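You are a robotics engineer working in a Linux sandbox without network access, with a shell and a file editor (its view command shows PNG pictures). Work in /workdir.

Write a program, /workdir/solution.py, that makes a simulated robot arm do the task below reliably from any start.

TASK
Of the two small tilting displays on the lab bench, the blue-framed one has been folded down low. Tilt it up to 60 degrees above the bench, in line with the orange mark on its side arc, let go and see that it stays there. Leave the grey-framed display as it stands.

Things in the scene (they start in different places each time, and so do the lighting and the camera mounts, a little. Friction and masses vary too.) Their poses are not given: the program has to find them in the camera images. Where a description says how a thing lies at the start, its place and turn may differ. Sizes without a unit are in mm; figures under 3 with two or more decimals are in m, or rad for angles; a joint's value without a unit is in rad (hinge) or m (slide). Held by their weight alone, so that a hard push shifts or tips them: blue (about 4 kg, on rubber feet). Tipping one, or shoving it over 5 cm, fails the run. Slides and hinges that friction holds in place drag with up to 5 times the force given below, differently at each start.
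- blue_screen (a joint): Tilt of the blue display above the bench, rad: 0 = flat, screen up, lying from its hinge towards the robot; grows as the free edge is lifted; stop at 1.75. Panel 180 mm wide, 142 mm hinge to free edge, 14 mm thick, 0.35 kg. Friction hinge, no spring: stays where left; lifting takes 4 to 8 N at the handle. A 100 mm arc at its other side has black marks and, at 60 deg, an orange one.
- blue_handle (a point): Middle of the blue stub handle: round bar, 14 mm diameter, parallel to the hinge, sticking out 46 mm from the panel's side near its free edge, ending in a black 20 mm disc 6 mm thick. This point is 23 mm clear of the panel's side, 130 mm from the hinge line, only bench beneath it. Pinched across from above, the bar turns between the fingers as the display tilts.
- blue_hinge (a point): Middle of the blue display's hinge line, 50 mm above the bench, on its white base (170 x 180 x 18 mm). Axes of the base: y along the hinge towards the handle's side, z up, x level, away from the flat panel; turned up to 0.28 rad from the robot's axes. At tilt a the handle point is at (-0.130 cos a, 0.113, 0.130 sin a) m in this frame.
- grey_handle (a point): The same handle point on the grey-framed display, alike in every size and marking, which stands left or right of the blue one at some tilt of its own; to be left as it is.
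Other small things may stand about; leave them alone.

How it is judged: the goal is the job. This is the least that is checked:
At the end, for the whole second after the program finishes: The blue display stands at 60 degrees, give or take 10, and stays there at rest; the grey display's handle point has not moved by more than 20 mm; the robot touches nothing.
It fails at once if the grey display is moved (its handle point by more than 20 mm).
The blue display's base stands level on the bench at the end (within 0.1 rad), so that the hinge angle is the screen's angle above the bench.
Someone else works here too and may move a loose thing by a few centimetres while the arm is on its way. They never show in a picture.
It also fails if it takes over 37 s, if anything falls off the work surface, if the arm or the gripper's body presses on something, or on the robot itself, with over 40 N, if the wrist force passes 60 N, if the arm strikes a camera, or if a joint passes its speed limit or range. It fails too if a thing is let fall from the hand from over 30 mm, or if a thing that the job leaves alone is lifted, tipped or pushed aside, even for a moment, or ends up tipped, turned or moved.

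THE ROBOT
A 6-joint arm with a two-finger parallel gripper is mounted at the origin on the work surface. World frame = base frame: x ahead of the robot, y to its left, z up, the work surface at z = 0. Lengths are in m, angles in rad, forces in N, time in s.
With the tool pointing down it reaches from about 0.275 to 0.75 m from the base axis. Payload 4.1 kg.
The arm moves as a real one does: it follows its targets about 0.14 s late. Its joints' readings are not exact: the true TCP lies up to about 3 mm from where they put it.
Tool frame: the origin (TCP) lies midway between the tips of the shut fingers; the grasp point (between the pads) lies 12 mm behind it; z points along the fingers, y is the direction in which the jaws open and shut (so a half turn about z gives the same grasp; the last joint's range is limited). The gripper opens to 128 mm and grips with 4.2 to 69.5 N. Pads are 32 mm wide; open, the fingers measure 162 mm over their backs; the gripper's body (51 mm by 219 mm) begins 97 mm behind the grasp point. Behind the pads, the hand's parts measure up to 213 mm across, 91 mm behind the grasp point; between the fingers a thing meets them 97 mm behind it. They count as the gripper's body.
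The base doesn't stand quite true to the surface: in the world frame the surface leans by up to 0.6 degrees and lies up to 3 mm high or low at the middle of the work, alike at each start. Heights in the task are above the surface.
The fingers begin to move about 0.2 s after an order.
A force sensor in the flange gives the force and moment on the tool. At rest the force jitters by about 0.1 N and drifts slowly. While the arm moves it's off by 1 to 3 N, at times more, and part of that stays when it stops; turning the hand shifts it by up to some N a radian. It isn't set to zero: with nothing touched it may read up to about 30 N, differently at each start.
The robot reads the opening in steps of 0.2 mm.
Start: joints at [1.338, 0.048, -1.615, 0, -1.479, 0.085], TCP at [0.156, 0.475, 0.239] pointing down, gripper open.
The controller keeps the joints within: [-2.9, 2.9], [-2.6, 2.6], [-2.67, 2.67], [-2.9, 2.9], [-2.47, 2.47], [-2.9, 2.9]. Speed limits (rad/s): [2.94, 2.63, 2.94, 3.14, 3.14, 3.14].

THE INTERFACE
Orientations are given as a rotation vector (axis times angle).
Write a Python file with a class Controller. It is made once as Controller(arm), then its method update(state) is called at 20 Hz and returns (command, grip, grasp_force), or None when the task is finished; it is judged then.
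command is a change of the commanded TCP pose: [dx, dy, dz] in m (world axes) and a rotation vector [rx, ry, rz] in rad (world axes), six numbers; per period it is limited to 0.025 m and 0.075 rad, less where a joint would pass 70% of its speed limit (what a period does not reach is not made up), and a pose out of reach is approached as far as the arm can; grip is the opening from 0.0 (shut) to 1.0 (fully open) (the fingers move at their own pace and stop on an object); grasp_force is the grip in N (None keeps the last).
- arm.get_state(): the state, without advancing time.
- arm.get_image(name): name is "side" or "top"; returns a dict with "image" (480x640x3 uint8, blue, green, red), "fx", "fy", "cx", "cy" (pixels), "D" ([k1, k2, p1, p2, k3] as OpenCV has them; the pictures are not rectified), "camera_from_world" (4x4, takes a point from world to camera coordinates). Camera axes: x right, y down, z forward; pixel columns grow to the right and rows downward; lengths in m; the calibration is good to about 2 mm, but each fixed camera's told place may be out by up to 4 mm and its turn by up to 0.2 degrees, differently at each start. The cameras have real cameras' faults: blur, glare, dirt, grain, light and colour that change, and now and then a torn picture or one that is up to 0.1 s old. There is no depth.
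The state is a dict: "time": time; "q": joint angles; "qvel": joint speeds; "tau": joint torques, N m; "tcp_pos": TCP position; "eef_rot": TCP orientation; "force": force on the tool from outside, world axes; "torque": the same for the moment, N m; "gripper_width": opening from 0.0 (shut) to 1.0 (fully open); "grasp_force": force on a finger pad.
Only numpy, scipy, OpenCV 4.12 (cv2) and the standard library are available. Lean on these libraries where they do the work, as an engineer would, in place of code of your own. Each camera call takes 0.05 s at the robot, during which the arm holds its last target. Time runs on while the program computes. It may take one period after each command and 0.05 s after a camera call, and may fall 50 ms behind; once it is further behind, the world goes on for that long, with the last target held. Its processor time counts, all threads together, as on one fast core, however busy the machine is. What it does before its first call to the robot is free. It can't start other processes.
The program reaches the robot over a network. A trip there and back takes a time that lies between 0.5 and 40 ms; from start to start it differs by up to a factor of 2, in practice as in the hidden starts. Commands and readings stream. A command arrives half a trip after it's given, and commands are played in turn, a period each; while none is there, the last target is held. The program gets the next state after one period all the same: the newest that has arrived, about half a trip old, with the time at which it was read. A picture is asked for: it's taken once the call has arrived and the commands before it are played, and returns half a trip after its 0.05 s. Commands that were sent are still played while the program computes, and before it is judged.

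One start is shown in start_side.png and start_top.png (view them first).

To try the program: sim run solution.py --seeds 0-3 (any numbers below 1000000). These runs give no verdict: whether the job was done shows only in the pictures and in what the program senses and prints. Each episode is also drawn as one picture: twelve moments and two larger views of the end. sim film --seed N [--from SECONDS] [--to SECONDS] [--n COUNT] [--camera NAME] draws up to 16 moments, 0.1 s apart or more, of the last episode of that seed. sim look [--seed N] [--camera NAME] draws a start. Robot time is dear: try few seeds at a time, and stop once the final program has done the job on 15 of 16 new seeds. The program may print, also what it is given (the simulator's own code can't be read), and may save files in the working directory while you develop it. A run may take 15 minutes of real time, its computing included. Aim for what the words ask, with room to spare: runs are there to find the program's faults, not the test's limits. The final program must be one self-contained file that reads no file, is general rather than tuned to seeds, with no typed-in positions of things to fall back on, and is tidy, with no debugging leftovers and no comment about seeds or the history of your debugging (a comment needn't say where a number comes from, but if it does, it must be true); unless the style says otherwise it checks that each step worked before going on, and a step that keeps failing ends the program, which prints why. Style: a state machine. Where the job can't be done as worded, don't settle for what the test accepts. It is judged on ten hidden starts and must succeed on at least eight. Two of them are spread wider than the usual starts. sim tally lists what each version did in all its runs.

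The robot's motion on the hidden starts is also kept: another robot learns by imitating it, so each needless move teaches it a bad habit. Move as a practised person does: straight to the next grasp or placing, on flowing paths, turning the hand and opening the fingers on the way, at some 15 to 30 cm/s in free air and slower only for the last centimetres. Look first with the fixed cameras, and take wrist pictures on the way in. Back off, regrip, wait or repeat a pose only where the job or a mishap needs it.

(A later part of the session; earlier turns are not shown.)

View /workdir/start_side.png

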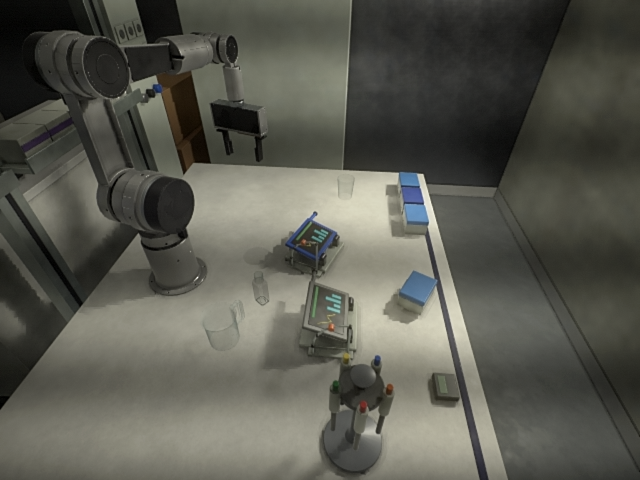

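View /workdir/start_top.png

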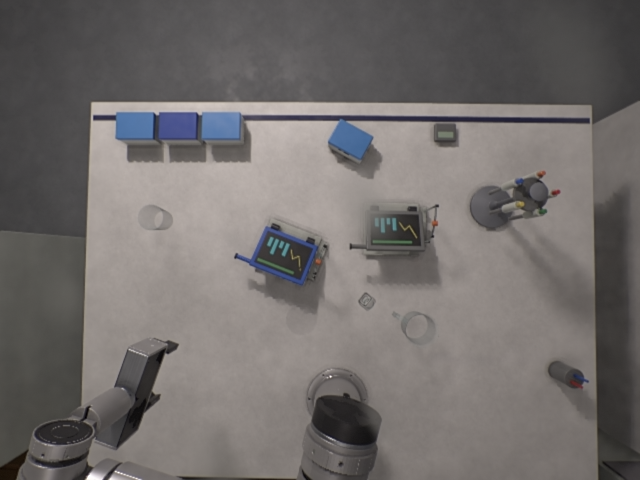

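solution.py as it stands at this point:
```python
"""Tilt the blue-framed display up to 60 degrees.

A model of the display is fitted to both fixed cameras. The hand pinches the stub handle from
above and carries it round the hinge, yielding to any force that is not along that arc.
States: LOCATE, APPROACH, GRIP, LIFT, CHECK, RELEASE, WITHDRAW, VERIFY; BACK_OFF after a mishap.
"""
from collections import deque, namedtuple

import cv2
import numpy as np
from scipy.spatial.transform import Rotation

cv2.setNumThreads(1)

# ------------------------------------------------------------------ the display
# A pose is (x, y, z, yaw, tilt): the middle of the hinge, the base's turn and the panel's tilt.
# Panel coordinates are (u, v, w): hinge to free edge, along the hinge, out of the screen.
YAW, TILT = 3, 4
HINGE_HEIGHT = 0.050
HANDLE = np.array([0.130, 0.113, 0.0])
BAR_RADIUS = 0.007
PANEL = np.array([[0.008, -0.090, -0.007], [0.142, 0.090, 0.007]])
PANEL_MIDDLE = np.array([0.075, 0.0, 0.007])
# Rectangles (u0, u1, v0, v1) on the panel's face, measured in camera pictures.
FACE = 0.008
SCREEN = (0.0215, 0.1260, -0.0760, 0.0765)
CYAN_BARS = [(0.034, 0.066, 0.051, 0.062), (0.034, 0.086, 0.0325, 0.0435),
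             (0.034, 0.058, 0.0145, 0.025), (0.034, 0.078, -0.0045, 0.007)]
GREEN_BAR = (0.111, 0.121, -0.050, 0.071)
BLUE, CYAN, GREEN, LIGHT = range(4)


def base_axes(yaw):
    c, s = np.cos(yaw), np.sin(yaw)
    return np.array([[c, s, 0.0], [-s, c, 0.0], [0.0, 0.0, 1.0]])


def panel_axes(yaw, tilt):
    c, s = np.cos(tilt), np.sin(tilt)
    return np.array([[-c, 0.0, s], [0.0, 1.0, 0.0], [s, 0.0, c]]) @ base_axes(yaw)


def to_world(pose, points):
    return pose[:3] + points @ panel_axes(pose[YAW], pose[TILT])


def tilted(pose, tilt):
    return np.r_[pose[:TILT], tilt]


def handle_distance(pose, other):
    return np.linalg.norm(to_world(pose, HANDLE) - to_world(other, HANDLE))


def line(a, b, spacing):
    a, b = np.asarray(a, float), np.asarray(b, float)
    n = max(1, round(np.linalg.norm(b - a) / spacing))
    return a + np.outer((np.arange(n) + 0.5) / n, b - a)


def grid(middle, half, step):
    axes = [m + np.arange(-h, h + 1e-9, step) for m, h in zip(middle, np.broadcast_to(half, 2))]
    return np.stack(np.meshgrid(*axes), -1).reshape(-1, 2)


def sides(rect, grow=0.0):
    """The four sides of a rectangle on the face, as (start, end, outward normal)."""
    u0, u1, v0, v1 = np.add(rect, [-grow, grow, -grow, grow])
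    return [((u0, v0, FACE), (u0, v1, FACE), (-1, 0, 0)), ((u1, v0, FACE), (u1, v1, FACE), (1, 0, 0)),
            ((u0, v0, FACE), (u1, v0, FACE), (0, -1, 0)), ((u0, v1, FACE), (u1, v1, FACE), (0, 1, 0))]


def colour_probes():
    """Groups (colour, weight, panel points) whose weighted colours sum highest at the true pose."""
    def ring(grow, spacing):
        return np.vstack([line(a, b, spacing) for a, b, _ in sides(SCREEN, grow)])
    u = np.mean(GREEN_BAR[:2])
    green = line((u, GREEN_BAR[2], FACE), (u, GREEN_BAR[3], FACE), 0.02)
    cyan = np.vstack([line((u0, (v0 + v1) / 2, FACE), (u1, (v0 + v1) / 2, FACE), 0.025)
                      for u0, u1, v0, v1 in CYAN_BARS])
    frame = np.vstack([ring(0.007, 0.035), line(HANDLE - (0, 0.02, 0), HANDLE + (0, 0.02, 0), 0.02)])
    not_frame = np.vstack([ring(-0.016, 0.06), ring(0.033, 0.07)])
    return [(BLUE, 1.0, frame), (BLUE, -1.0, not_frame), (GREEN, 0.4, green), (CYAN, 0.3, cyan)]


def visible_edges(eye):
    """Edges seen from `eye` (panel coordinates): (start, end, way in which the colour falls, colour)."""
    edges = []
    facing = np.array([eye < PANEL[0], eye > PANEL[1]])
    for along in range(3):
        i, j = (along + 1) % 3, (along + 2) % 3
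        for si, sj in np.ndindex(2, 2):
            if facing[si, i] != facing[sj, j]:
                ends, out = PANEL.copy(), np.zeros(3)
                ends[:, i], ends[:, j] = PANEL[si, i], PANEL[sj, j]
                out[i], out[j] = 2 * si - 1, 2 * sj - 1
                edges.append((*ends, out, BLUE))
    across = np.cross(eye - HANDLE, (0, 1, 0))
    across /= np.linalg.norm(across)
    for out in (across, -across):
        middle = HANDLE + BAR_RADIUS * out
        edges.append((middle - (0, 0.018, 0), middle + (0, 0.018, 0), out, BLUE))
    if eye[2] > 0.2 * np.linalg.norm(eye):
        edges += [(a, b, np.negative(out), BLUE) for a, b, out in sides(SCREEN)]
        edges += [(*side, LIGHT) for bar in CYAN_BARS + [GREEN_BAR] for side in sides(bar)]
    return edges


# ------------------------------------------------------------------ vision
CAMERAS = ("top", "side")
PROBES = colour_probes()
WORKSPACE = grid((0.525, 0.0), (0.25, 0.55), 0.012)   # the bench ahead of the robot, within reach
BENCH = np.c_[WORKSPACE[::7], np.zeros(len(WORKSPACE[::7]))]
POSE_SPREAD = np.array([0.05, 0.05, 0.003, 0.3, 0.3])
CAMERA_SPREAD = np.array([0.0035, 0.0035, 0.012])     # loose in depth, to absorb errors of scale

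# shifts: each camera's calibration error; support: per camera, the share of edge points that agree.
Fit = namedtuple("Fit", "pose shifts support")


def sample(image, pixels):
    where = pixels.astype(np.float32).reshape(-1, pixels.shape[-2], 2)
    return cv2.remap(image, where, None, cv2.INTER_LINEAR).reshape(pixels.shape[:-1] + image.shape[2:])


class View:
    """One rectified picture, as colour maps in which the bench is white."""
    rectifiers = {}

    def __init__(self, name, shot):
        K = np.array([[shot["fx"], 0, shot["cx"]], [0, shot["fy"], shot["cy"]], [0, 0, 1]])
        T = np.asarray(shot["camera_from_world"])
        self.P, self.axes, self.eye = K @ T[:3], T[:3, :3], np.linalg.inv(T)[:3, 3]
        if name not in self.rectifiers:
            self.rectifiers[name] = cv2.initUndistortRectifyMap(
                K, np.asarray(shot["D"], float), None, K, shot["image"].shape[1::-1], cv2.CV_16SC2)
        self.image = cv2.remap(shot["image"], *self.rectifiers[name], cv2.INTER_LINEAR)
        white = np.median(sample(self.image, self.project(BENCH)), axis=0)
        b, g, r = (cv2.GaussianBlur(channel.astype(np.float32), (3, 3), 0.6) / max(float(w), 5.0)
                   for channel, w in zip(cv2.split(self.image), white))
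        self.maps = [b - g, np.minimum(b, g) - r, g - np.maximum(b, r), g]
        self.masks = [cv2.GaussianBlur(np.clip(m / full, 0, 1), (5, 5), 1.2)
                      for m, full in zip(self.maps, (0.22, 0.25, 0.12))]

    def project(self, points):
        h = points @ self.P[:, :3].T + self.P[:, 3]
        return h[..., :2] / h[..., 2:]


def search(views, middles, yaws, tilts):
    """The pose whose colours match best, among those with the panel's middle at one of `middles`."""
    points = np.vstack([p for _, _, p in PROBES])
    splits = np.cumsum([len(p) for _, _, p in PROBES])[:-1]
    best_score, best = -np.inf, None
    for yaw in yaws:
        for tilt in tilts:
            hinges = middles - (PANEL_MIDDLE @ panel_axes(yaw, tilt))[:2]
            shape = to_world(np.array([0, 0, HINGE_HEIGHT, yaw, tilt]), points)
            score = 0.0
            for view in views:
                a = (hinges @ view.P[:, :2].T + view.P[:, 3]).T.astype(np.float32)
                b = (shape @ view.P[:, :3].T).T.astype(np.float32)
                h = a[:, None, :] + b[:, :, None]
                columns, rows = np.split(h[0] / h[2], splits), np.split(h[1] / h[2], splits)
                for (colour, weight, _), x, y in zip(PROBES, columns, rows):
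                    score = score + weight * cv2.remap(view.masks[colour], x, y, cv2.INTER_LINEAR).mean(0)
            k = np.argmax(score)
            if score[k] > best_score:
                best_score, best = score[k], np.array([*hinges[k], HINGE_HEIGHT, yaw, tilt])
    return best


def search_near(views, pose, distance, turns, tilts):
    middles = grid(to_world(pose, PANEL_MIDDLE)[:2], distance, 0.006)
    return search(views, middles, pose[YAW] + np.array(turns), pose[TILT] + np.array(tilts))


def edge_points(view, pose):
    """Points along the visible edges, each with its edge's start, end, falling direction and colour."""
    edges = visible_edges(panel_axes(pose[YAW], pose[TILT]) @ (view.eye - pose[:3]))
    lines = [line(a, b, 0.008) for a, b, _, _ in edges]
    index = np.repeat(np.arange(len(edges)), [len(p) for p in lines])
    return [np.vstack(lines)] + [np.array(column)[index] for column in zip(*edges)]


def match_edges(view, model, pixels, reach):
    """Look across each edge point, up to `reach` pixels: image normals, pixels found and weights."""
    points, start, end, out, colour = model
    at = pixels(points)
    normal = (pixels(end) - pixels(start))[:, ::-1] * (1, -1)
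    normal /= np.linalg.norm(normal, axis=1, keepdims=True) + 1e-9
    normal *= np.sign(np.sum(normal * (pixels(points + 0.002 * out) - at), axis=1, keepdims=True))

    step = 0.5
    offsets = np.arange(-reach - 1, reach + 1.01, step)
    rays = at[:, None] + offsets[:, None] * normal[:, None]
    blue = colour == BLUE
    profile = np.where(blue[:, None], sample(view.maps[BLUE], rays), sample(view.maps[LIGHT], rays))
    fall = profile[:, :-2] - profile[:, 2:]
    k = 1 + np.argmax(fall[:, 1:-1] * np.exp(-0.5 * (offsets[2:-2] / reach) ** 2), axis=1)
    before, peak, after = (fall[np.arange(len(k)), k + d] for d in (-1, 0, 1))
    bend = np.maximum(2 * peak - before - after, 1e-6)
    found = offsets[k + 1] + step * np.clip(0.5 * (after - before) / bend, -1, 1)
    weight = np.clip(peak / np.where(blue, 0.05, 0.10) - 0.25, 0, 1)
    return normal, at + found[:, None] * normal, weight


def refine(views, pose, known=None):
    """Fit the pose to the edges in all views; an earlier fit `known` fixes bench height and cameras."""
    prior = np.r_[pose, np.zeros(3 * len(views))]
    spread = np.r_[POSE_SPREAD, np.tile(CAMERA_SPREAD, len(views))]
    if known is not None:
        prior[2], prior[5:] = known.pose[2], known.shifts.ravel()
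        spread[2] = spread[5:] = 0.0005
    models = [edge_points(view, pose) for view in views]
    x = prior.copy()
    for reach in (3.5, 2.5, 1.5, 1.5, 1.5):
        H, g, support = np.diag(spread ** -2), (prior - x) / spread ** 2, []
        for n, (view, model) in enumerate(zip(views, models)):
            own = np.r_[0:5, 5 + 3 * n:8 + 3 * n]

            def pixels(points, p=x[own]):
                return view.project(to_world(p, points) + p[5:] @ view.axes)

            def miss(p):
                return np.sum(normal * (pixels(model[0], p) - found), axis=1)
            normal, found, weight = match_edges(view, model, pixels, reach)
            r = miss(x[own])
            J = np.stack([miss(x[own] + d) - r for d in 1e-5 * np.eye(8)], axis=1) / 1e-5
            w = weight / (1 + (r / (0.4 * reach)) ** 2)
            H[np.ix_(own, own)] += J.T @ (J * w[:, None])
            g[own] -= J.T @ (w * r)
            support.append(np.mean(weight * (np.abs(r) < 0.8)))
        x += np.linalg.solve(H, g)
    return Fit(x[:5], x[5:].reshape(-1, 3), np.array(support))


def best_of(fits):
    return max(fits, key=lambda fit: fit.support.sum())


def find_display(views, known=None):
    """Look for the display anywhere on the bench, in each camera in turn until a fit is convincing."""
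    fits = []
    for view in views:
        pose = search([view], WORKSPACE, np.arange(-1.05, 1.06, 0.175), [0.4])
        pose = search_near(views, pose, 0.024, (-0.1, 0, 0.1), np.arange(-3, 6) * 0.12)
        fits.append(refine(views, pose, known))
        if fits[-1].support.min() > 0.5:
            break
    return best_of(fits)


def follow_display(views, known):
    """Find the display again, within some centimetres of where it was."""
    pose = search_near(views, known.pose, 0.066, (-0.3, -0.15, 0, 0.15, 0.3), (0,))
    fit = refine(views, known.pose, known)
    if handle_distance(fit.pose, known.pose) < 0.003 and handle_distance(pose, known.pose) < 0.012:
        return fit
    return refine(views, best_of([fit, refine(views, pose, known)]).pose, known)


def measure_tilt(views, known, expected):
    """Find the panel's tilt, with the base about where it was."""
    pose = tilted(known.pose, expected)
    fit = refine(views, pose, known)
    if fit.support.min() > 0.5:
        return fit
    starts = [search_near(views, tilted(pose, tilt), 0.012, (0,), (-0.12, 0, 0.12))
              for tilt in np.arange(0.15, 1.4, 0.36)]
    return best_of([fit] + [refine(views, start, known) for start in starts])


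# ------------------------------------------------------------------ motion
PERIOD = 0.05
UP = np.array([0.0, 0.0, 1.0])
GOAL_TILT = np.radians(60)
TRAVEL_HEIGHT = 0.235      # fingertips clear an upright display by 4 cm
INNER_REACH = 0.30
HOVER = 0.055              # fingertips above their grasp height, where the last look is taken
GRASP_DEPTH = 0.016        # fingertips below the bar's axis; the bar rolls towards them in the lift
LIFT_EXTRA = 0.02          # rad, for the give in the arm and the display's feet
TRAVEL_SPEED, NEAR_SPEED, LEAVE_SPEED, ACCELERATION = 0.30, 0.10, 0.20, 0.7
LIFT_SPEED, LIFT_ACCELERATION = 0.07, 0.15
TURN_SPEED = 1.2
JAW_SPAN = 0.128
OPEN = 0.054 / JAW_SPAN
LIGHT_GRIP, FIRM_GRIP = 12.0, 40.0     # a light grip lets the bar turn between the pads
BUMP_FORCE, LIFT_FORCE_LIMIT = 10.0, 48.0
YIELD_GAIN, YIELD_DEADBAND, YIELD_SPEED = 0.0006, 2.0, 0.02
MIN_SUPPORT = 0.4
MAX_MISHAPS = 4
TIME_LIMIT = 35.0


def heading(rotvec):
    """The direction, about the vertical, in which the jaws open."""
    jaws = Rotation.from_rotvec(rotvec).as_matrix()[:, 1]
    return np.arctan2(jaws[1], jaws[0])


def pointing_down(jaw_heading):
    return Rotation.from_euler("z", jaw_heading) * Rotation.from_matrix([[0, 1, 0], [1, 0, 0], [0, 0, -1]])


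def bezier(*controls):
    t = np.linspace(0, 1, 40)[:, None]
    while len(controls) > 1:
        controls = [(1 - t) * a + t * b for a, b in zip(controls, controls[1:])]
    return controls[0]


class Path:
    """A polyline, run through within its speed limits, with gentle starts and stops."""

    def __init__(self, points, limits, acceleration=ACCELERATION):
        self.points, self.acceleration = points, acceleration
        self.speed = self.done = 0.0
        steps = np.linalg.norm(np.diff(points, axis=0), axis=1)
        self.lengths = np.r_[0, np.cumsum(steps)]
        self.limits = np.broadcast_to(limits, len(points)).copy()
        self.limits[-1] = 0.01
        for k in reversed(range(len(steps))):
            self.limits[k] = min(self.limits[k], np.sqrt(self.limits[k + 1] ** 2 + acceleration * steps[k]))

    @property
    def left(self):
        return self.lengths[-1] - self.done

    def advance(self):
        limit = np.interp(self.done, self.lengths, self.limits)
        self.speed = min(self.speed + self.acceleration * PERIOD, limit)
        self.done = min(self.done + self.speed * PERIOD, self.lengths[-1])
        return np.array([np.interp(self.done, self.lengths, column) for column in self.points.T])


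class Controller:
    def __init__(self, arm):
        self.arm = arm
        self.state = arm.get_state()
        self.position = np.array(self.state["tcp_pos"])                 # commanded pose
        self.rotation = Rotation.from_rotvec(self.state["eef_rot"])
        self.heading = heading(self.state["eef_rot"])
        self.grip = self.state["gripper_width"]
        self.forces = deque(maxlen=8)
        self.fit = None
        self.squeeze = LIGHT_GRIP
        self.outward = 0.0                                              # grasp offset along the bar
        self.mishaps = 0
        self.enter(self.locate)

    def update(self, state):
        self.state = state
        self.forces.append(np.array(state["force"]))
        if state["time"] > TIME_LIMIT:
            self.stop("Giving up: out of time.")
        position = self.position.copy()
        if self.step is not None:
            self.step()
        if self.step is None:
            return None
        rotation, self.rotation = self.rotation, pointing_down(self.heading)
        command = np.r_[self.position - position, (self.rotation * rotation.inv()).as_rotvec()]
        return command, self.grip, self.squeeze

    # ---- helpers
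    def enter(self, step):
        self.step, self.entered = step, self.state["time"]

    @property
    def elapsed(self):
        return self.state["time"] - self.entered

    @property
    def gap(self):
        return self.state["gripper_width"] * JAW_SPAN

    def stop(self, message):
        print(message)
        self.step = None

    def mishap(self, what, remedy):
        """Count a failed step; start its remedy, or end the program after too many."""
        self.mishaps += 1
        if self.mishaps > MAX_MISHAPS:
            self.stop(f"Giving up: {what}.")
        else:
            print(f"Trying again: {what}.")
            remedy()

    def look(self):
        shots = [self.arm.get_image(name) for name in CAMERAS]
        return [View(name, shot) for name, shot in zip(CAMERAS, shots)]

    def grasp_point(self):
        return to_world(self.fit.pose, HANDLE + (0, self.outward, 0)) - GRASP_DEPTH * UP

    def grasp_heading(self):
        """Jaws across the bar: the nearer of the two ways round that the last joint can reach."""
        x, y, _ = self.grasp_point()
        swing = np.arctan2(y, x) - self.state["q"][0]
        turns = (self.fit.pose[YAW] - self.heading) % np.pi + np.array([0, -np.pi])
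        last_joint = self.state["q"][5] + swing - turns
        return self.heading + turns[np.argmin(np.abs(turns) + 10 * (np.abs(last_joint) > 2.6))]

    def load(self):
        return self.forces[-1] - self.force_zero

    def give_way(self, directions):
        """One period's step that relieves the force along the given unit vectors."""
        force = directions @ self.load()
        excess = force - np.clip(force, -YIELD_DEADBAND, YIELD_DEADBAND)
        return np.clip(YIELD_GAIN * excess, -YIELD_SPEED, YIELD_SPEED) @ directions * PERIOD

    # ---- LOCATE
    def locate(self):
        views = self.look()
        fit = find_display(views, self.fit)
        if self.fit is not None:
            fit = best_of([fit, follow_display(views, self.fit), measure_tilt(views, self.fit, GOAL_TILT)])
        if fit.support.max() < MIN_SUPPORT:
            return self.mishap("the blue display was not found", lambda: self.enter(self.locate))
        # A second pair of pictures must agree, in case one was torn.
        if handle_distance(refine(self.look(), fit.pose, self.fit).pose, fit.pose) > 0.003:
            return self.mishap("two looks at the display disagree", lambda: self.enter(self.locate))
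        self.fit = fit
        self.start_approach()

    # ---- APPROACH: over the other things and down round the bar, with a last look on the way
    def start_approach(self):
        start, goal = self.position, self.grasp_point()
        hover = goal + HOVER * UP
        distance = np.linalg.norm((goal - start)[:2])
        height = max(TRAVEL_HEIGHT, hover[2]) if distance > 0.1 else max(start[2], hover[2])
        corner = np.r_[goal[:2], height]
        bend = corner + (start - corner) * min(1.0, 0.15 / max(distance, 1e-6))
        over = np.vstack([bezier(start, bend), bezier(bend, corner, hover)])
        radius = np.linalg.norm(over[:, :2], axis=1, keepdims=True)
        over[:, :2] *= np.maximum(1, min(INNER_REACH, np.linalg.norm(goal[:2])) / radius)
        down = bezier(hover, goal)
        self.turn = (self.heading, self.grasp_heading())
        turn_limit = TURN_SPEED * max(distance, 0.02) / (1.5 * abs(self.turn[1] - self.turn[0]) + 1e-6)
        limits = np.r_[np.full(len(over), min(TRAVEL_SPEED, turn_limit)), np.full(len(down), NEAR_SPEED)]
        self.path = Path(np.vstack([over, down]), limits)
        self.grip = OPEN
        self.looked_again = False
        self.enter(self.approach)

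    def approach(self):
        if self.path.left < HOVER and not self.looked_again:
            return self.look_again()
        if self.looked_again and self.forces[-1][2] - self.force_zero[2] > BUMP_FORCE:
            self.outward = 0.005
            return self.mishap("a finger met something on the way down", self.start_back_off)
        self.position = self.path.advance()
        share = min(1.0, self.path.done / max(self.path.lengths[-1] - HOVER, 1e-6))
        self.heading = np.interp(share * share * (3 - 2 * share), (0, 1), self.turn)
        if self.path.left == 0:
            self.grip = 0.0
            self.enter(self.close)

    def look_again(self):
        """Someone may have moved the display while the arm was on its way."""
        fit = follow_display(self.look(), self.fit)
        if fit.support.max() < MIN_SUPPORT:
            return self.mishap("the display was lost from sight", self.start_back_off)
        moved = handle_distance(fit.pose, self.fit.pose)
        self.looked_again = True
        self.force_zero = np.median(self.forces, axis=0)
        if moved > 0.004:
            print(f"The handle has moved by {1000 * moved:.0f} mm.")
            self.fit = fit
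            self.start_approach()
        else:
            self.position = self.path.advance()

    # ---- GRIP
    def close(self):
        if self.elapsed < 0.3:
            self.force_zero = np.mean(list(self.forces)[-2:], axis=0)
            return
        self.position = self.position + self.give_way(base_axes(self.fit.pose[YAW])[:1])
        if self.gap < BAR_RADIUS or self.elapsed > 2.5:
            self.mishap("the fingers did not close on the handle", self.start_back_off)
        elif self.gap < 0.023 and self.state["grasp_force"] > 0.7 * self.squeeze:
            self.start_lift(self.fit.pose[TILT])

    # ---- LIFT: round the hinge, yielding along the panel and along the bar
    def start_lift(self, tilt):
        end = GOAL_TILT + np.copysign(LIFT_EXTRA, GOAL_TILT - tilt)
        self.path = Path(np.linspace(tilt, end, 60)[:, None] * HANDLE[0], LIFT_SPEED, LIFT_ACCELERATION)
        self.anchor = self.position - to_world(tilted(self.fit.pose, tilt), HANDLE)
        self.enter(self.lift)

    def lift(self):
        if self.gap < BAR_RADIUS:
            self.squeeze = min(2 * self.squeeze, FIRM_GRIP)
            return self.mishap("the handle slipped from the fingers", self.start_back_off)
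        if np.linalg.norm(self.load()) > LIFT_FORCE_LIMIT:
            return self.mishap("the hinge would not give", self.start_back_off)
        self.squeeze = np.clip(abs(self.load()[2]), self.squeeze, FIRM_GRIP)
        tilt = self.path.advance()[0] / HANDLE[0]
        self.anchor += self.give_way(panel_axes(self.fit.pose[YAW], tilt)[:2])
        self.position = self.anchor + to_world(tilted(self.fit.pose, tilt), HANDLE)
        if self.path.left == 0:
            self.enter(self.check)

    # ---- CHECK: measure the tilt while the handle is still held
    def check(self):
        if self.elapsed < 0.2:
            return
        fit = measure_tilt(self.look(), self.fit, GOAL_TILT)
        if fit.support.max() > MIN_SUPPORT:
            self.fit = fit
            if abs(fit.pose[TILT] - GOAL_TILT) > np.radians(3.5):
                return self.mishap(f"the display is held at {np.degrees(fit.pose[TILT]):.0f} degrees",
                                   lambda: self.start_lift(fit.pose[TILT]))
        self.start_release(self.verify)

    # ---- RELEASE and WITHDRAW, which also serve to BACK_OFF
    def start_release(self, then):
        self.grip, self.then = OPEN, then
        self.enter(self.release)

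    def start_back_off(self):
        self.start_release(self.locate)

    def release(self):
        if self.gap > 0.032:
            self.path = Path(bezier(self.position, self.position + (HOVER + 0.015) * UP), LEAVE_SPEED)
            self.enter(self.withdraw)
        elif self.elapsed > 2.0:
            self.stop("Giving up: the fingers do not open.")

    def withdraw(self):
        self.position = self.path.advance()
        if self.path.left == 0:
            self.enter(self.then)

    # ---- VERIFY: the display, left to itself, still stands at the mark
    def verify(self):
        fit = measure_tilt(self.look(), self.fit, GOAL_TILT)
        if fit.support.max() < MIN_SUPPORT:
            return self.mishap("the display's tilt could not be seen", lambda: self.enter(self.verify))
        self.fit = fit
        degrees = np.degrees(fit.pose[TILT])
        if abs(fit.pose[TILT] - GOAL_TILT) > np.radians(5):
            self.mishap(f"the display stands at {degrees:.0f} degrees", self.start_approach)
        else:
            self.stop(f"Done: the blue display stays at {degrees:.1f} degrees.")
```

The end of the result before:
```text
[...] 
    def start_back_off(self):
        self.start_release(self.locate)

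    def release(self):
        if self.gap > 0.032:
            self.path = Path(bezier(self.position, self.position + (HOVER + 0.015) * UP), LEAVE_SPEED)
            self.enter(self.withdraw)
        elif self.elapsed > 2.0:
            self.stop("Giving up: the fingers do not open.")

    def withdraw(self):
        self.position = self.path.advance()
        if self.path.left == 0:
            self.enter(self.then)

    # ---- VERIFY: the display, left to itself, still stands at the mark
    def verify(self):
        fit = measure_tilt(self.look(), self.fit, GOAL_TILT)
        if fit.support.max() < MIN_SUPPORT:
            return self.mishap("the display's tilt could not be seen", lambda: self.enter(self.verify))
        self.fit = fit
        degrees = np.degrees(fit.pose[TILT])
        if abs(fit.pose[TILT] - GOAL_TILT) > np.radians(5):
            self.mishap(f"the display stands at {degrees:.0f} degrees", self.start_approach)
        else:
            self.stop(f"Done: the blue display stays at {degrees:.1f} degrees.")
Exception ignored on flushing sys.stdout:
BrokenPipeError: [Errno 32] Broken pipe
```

```bash
cd /workdir; python3 - <<'E'
s=open('solution.py').read()
def R(a,b):
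    global s
    assert s.count(a)==1,a
    s=s.replace(a,b)
R('LIFT_EXTRA = 0.02 ','LIFT_EXTRA = 0.03 ')
R('10.0, 48.0','10.0, 32.0')
R('OPEN = 0.054 / JAW_SPAN\n','OPEN = 0.054 / JAW_SPAN\nCLOSING = ((0.0, 0.12, 0.36, 0.4), (0.026, 0.024, 0.010, 0.0))    # times and gaps: slow near the bar\n')
R('''            self.grip = 0.0
            self.enter(self.close)''','''            self.enter(self.close)
            self.close()''')
R('''    def close(self):
''','''    def close(self):
        self.grip = np.interp(self.elapsed, *CLOSING) / JAW_SPAN
''')
R('''    def start_lift(self, tilt):
''','''    def start_lift(self, tilt):
        self.grip = 0.0
''')
R('''        if self.mishaps > MAX_MISHAPS:
            self.stop(f"Giving up: {what}.")
        else:
            print(f"Trying again: {what}.")
            remedy()
''','''        if self.mishaps <= MAX_MISHAPS:
            print(f"Trying again: {what}.")
            remedy()
        elif self.step in (self.locate, self.verify):
            self.stop(f"Giving up: {what}.")
        else:
            self.start_release(lambda: self.stop(f"Giving up: {what}."))
''')
R("States: LOCATE, APPROACH, GRIP, LIFT, CHECK, RELEASE, WITHDRAW, VERIFY; BACK_OFF after a mishap.","States: LOCATE, APPROACH, CLOSE, LIFT, CHECK, RELEASE, WITHDRAW, VERIFY.\nAfter a mishap the hand lets go, withdraws and starts again from LOCATE.")
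R("# ---- GRIP","# ---- CLOSE: pinch the bar, letting it centre the hand")
R(", which also serve to BACK_OFF","")
open('solution.py','w').write(s)
E
sim run solution.py --seeds 100-115 | grep -v drawn; sim tally; ls -t pics | head -3
```

```text
seed 100: ran (9.11 s, 0.05 s of it while the program computed)
  peaks (forces smoothed over 0.04 s; joint_speed as a share of its limit): {'wrist_N': 13.31, 'joint_speed': 0.21}
  printed:
    Done: the blue display stays at 60.0 degrees.
seed 101: ran (9.84 s, 0.14 s of it while the program computed)
  peaks (forces smoothed over 0.04 s; joint_speed as a share of its limit): {'wrist_N': 12.29, 'joint_speed': 0.3}
  printed:
    Done: the blue display stays at 60.8 degrees.
seed 102: ran (8.42 s)
  peaks (forces smoothed over 0.04 s; joint_speed as a share of its limit): {'wrist_N': 13.26, 'joint_speed': 0.31}
  printed:
    Done: the blue display stays at 61.0 degrees.
seed 103: ran (9.7 s, 0.12 s of it while the program computed)
  peaks (forces smoothed over 0.04 s; joint_speed as a share of its limit): {'wrist_N': 13.37, 'joint_speed': 0.3}
  printed:
    Done: the blue display stays at 57.8 degrees.
seed 104: ran (7.97 s)
  peaks (forces smoothed over 0.04 s; joint_speed as a share of its limit): {'wrist_N': 14.84, 'joint_speed': 0.32}
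  printed:
    Done: the blue display stays at 59.9 degrees.
seed 105: ran (8.5 s)
  peaks (forces smoothed over 0.04 s; joint_speed as a share of its limit): {'wrist_N': 13.47, 'joint_speed': 0.32}
  printed:
    Done: the blue display stays at 59.2 degrees.
seed 106: ran (9.74 s, 0.11 s of it while the program computed)
  peaks (forces smoothed over 0.04 s; joint_speed as a share of its limit): {'wrist_N': 12.91, 'joint_speed': 0.26}
  printed:
    Done: the blue display stays at 58.5 degrees.
seed 107: ran (8.11 s, 0.14 s of it while the program computed)
  peaks (forces smoothed over 0.04 s; joint_speed as a share of its limit): {'wrist_N': 15.03, 'joint_speed': 0.26}
  printed:
    Done: the blue display stays at 60.0 degrees.
seed 108: ran (8.4 s)
  peaks (forces smoothed over 0.04 s; joint_speed as a share of its limit): {'wrist_N': 14.32, 'joint_speed': 0.31}
  printed:
    Done: the blue display stays at 59.4 degrees.
seed 109: ran (8.78 s)
  peaks (forces smoothed over 0.04 s; joint_speed as a share of its limit): {'wrist_N': 16.57, 'joint_speed': 0.27}
  printed:
    Done: the blue display stays at 59.7 degrees.
seed 110: ran (9.1 s, 0.05 s of it while the program computed)
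  peaks (forces smoothed over 0.04 s; joint_speed as a share of its limit): {'wrist_N': 14.39, 'joint_speed': 0.31}
  printed:
    Done: the blue display stays at 59.6 degrees.
seed 111: ran (8.82 s, 0.12 s of it while the program computed)
  peaks (forces smoothed over 0.04 s; joint_speed as a share of its limit): {'wrist_N': 13.61, 'joint_speed': 0.32}
  printed:
    Done: the blue display stays at 60.8 degrees.
seed 112: ran (8.08 s)
  peaks (forces smoothed over 0.04 s; joint_speed as a share of its limit): {'wrist_N': 14.77, 'joint_speed': 0.21}
  printed:
    Done: the blue display stays at 58.8 degrees.
seed 113: ran (8.23 s)
  peaks (forces smoothed over 0.04 s; joint_speed as a share of its limit): {'wrist_N': 14.24, 'joint_speed': 0.26}
  printed:
    Done: the blue display stays at 58.9 degrees.
seed 114: ran (9.85 s)
  peaks (forces smoothed over 0.04 s; joint_speed as a share of its limit): {'wrist_N': 13.55, 'joint_speed': 0.32}
  printed:
    Done: the blue display stays at 57.8 degrees.
seed 115: ran (9.95 s, 0.05 s of it while the program computed)
  peaks (forces smoothed over 0.04 s; joint_speed as a share of its limit): {'wrist_N': 15.0, 'joint_speed': 0.41}
  printed:
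    Done: the blue display stays at 60.4 degrees.
16 run
version 1, capture.py: 24 runs, on seeds 0-23; peak wrist force 0 N, highest fall 0 mm, largest shift of a thing to be left alone 0 mm
version 2, dev.py: 4 runs, on seeds 0-3; peak wrist force 22 N, highest fall 0 mm, largest shift of a thing to be left alone 0 mm
version 3, probe.py: 6 runs, on seeds 0-5; peak wrist force 16 N, highest fall 0 mm, largest shift of a thing to be left alone 0 mm
version 4, truth.py: 12 runs, on seeds 8-19; peak wrist force 16 N, highest fall 0 mm, largest shift of a thing to be left alone 0 mm
version 5, fa.py: 2 runs, on seeds 30-31; peak wrist force 15 N, highest fall 0 mm, largest shift of a thing to be left alone 0 mm
version 6, fb.py: 5 runs, on seeds 32-36; peak wrist force 27 N, highest fall 0 mm, largest shift of a thing to be left alone 0 mm
version 7, solution.py as it stands: 16 runs, on seeds 100-115; peak wrist force 17 N, highest fall 0 mm, largest shift of a thing to be left alone 0 mm
film_69_115.png
film_69_114.png
film_69_113.png
```

View /workdir/pics/film_69_114.png

View /workdir/pics/film_69_109.png

```bash
cd /workdir; mkdir -p devtools; mv capture.py mont.py learn.py vis.py tv.py pl.py dev*.py probe*.py truth*.py fa.py fb.py fault_tail.py grey.py off.py tear.py path.py data devtools/; rm -rf __pycache__; ls; grep -nE "open\(|pickle|seed" solution.py; wc -l solution.py
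```

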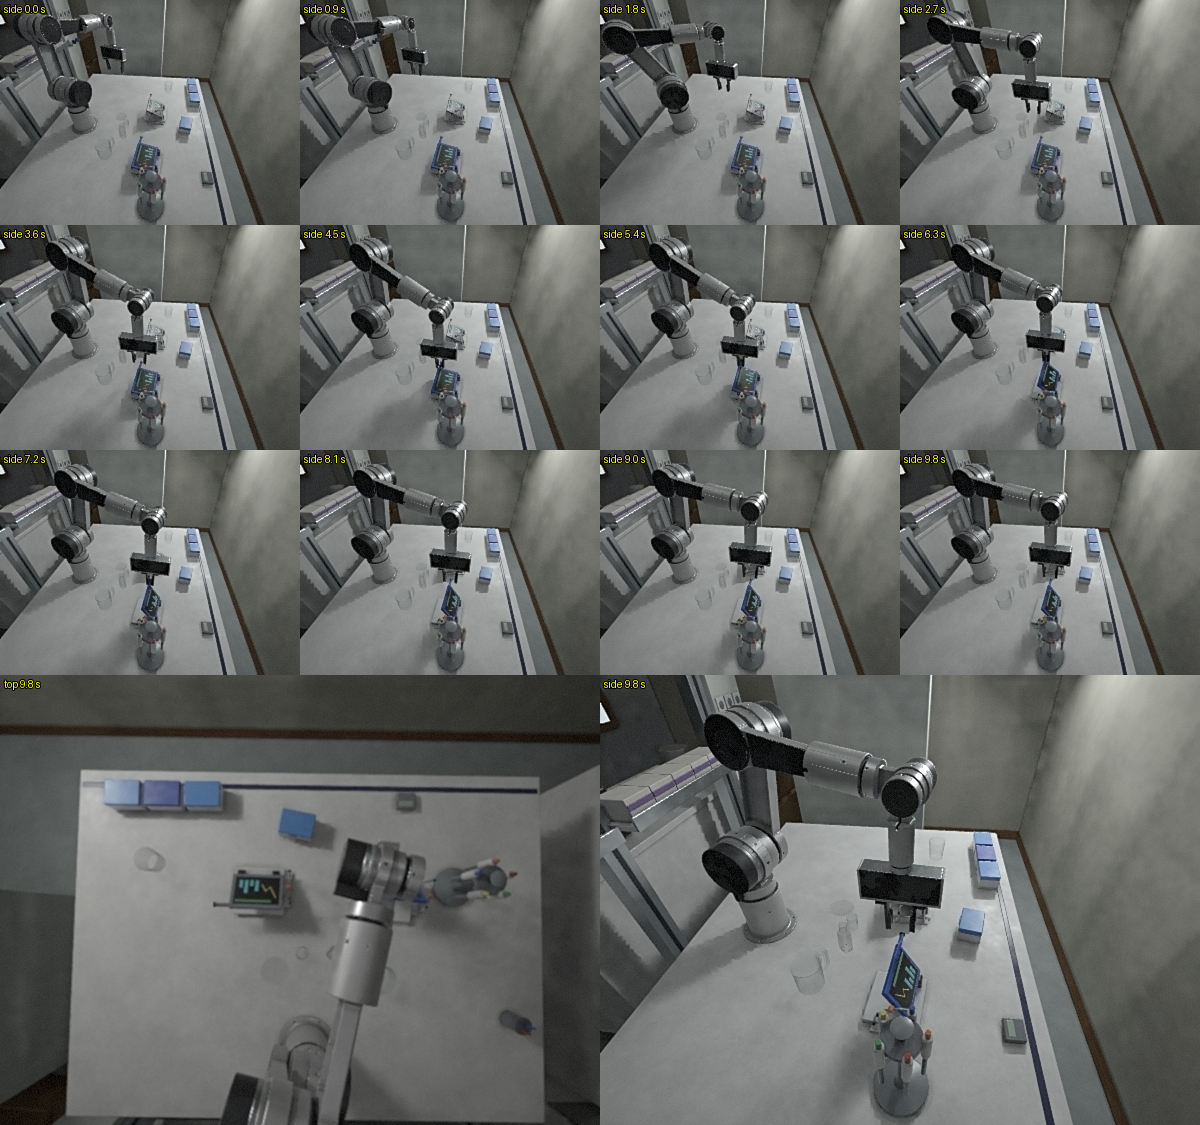

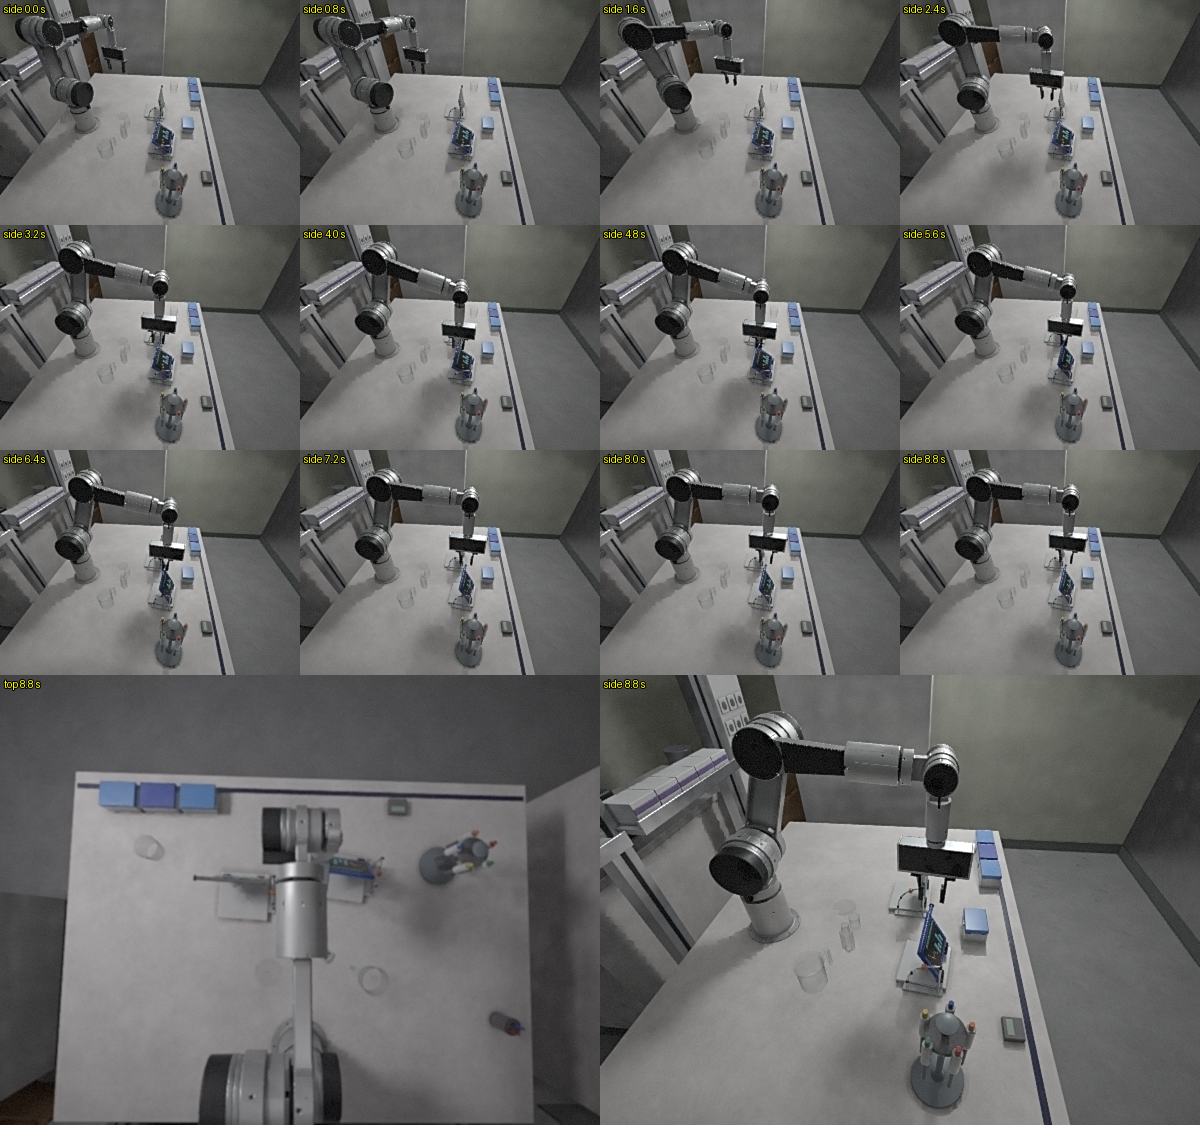

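```text
devtools
pics
solution.py
start_side.png
start_top.png
556 solution.py
```

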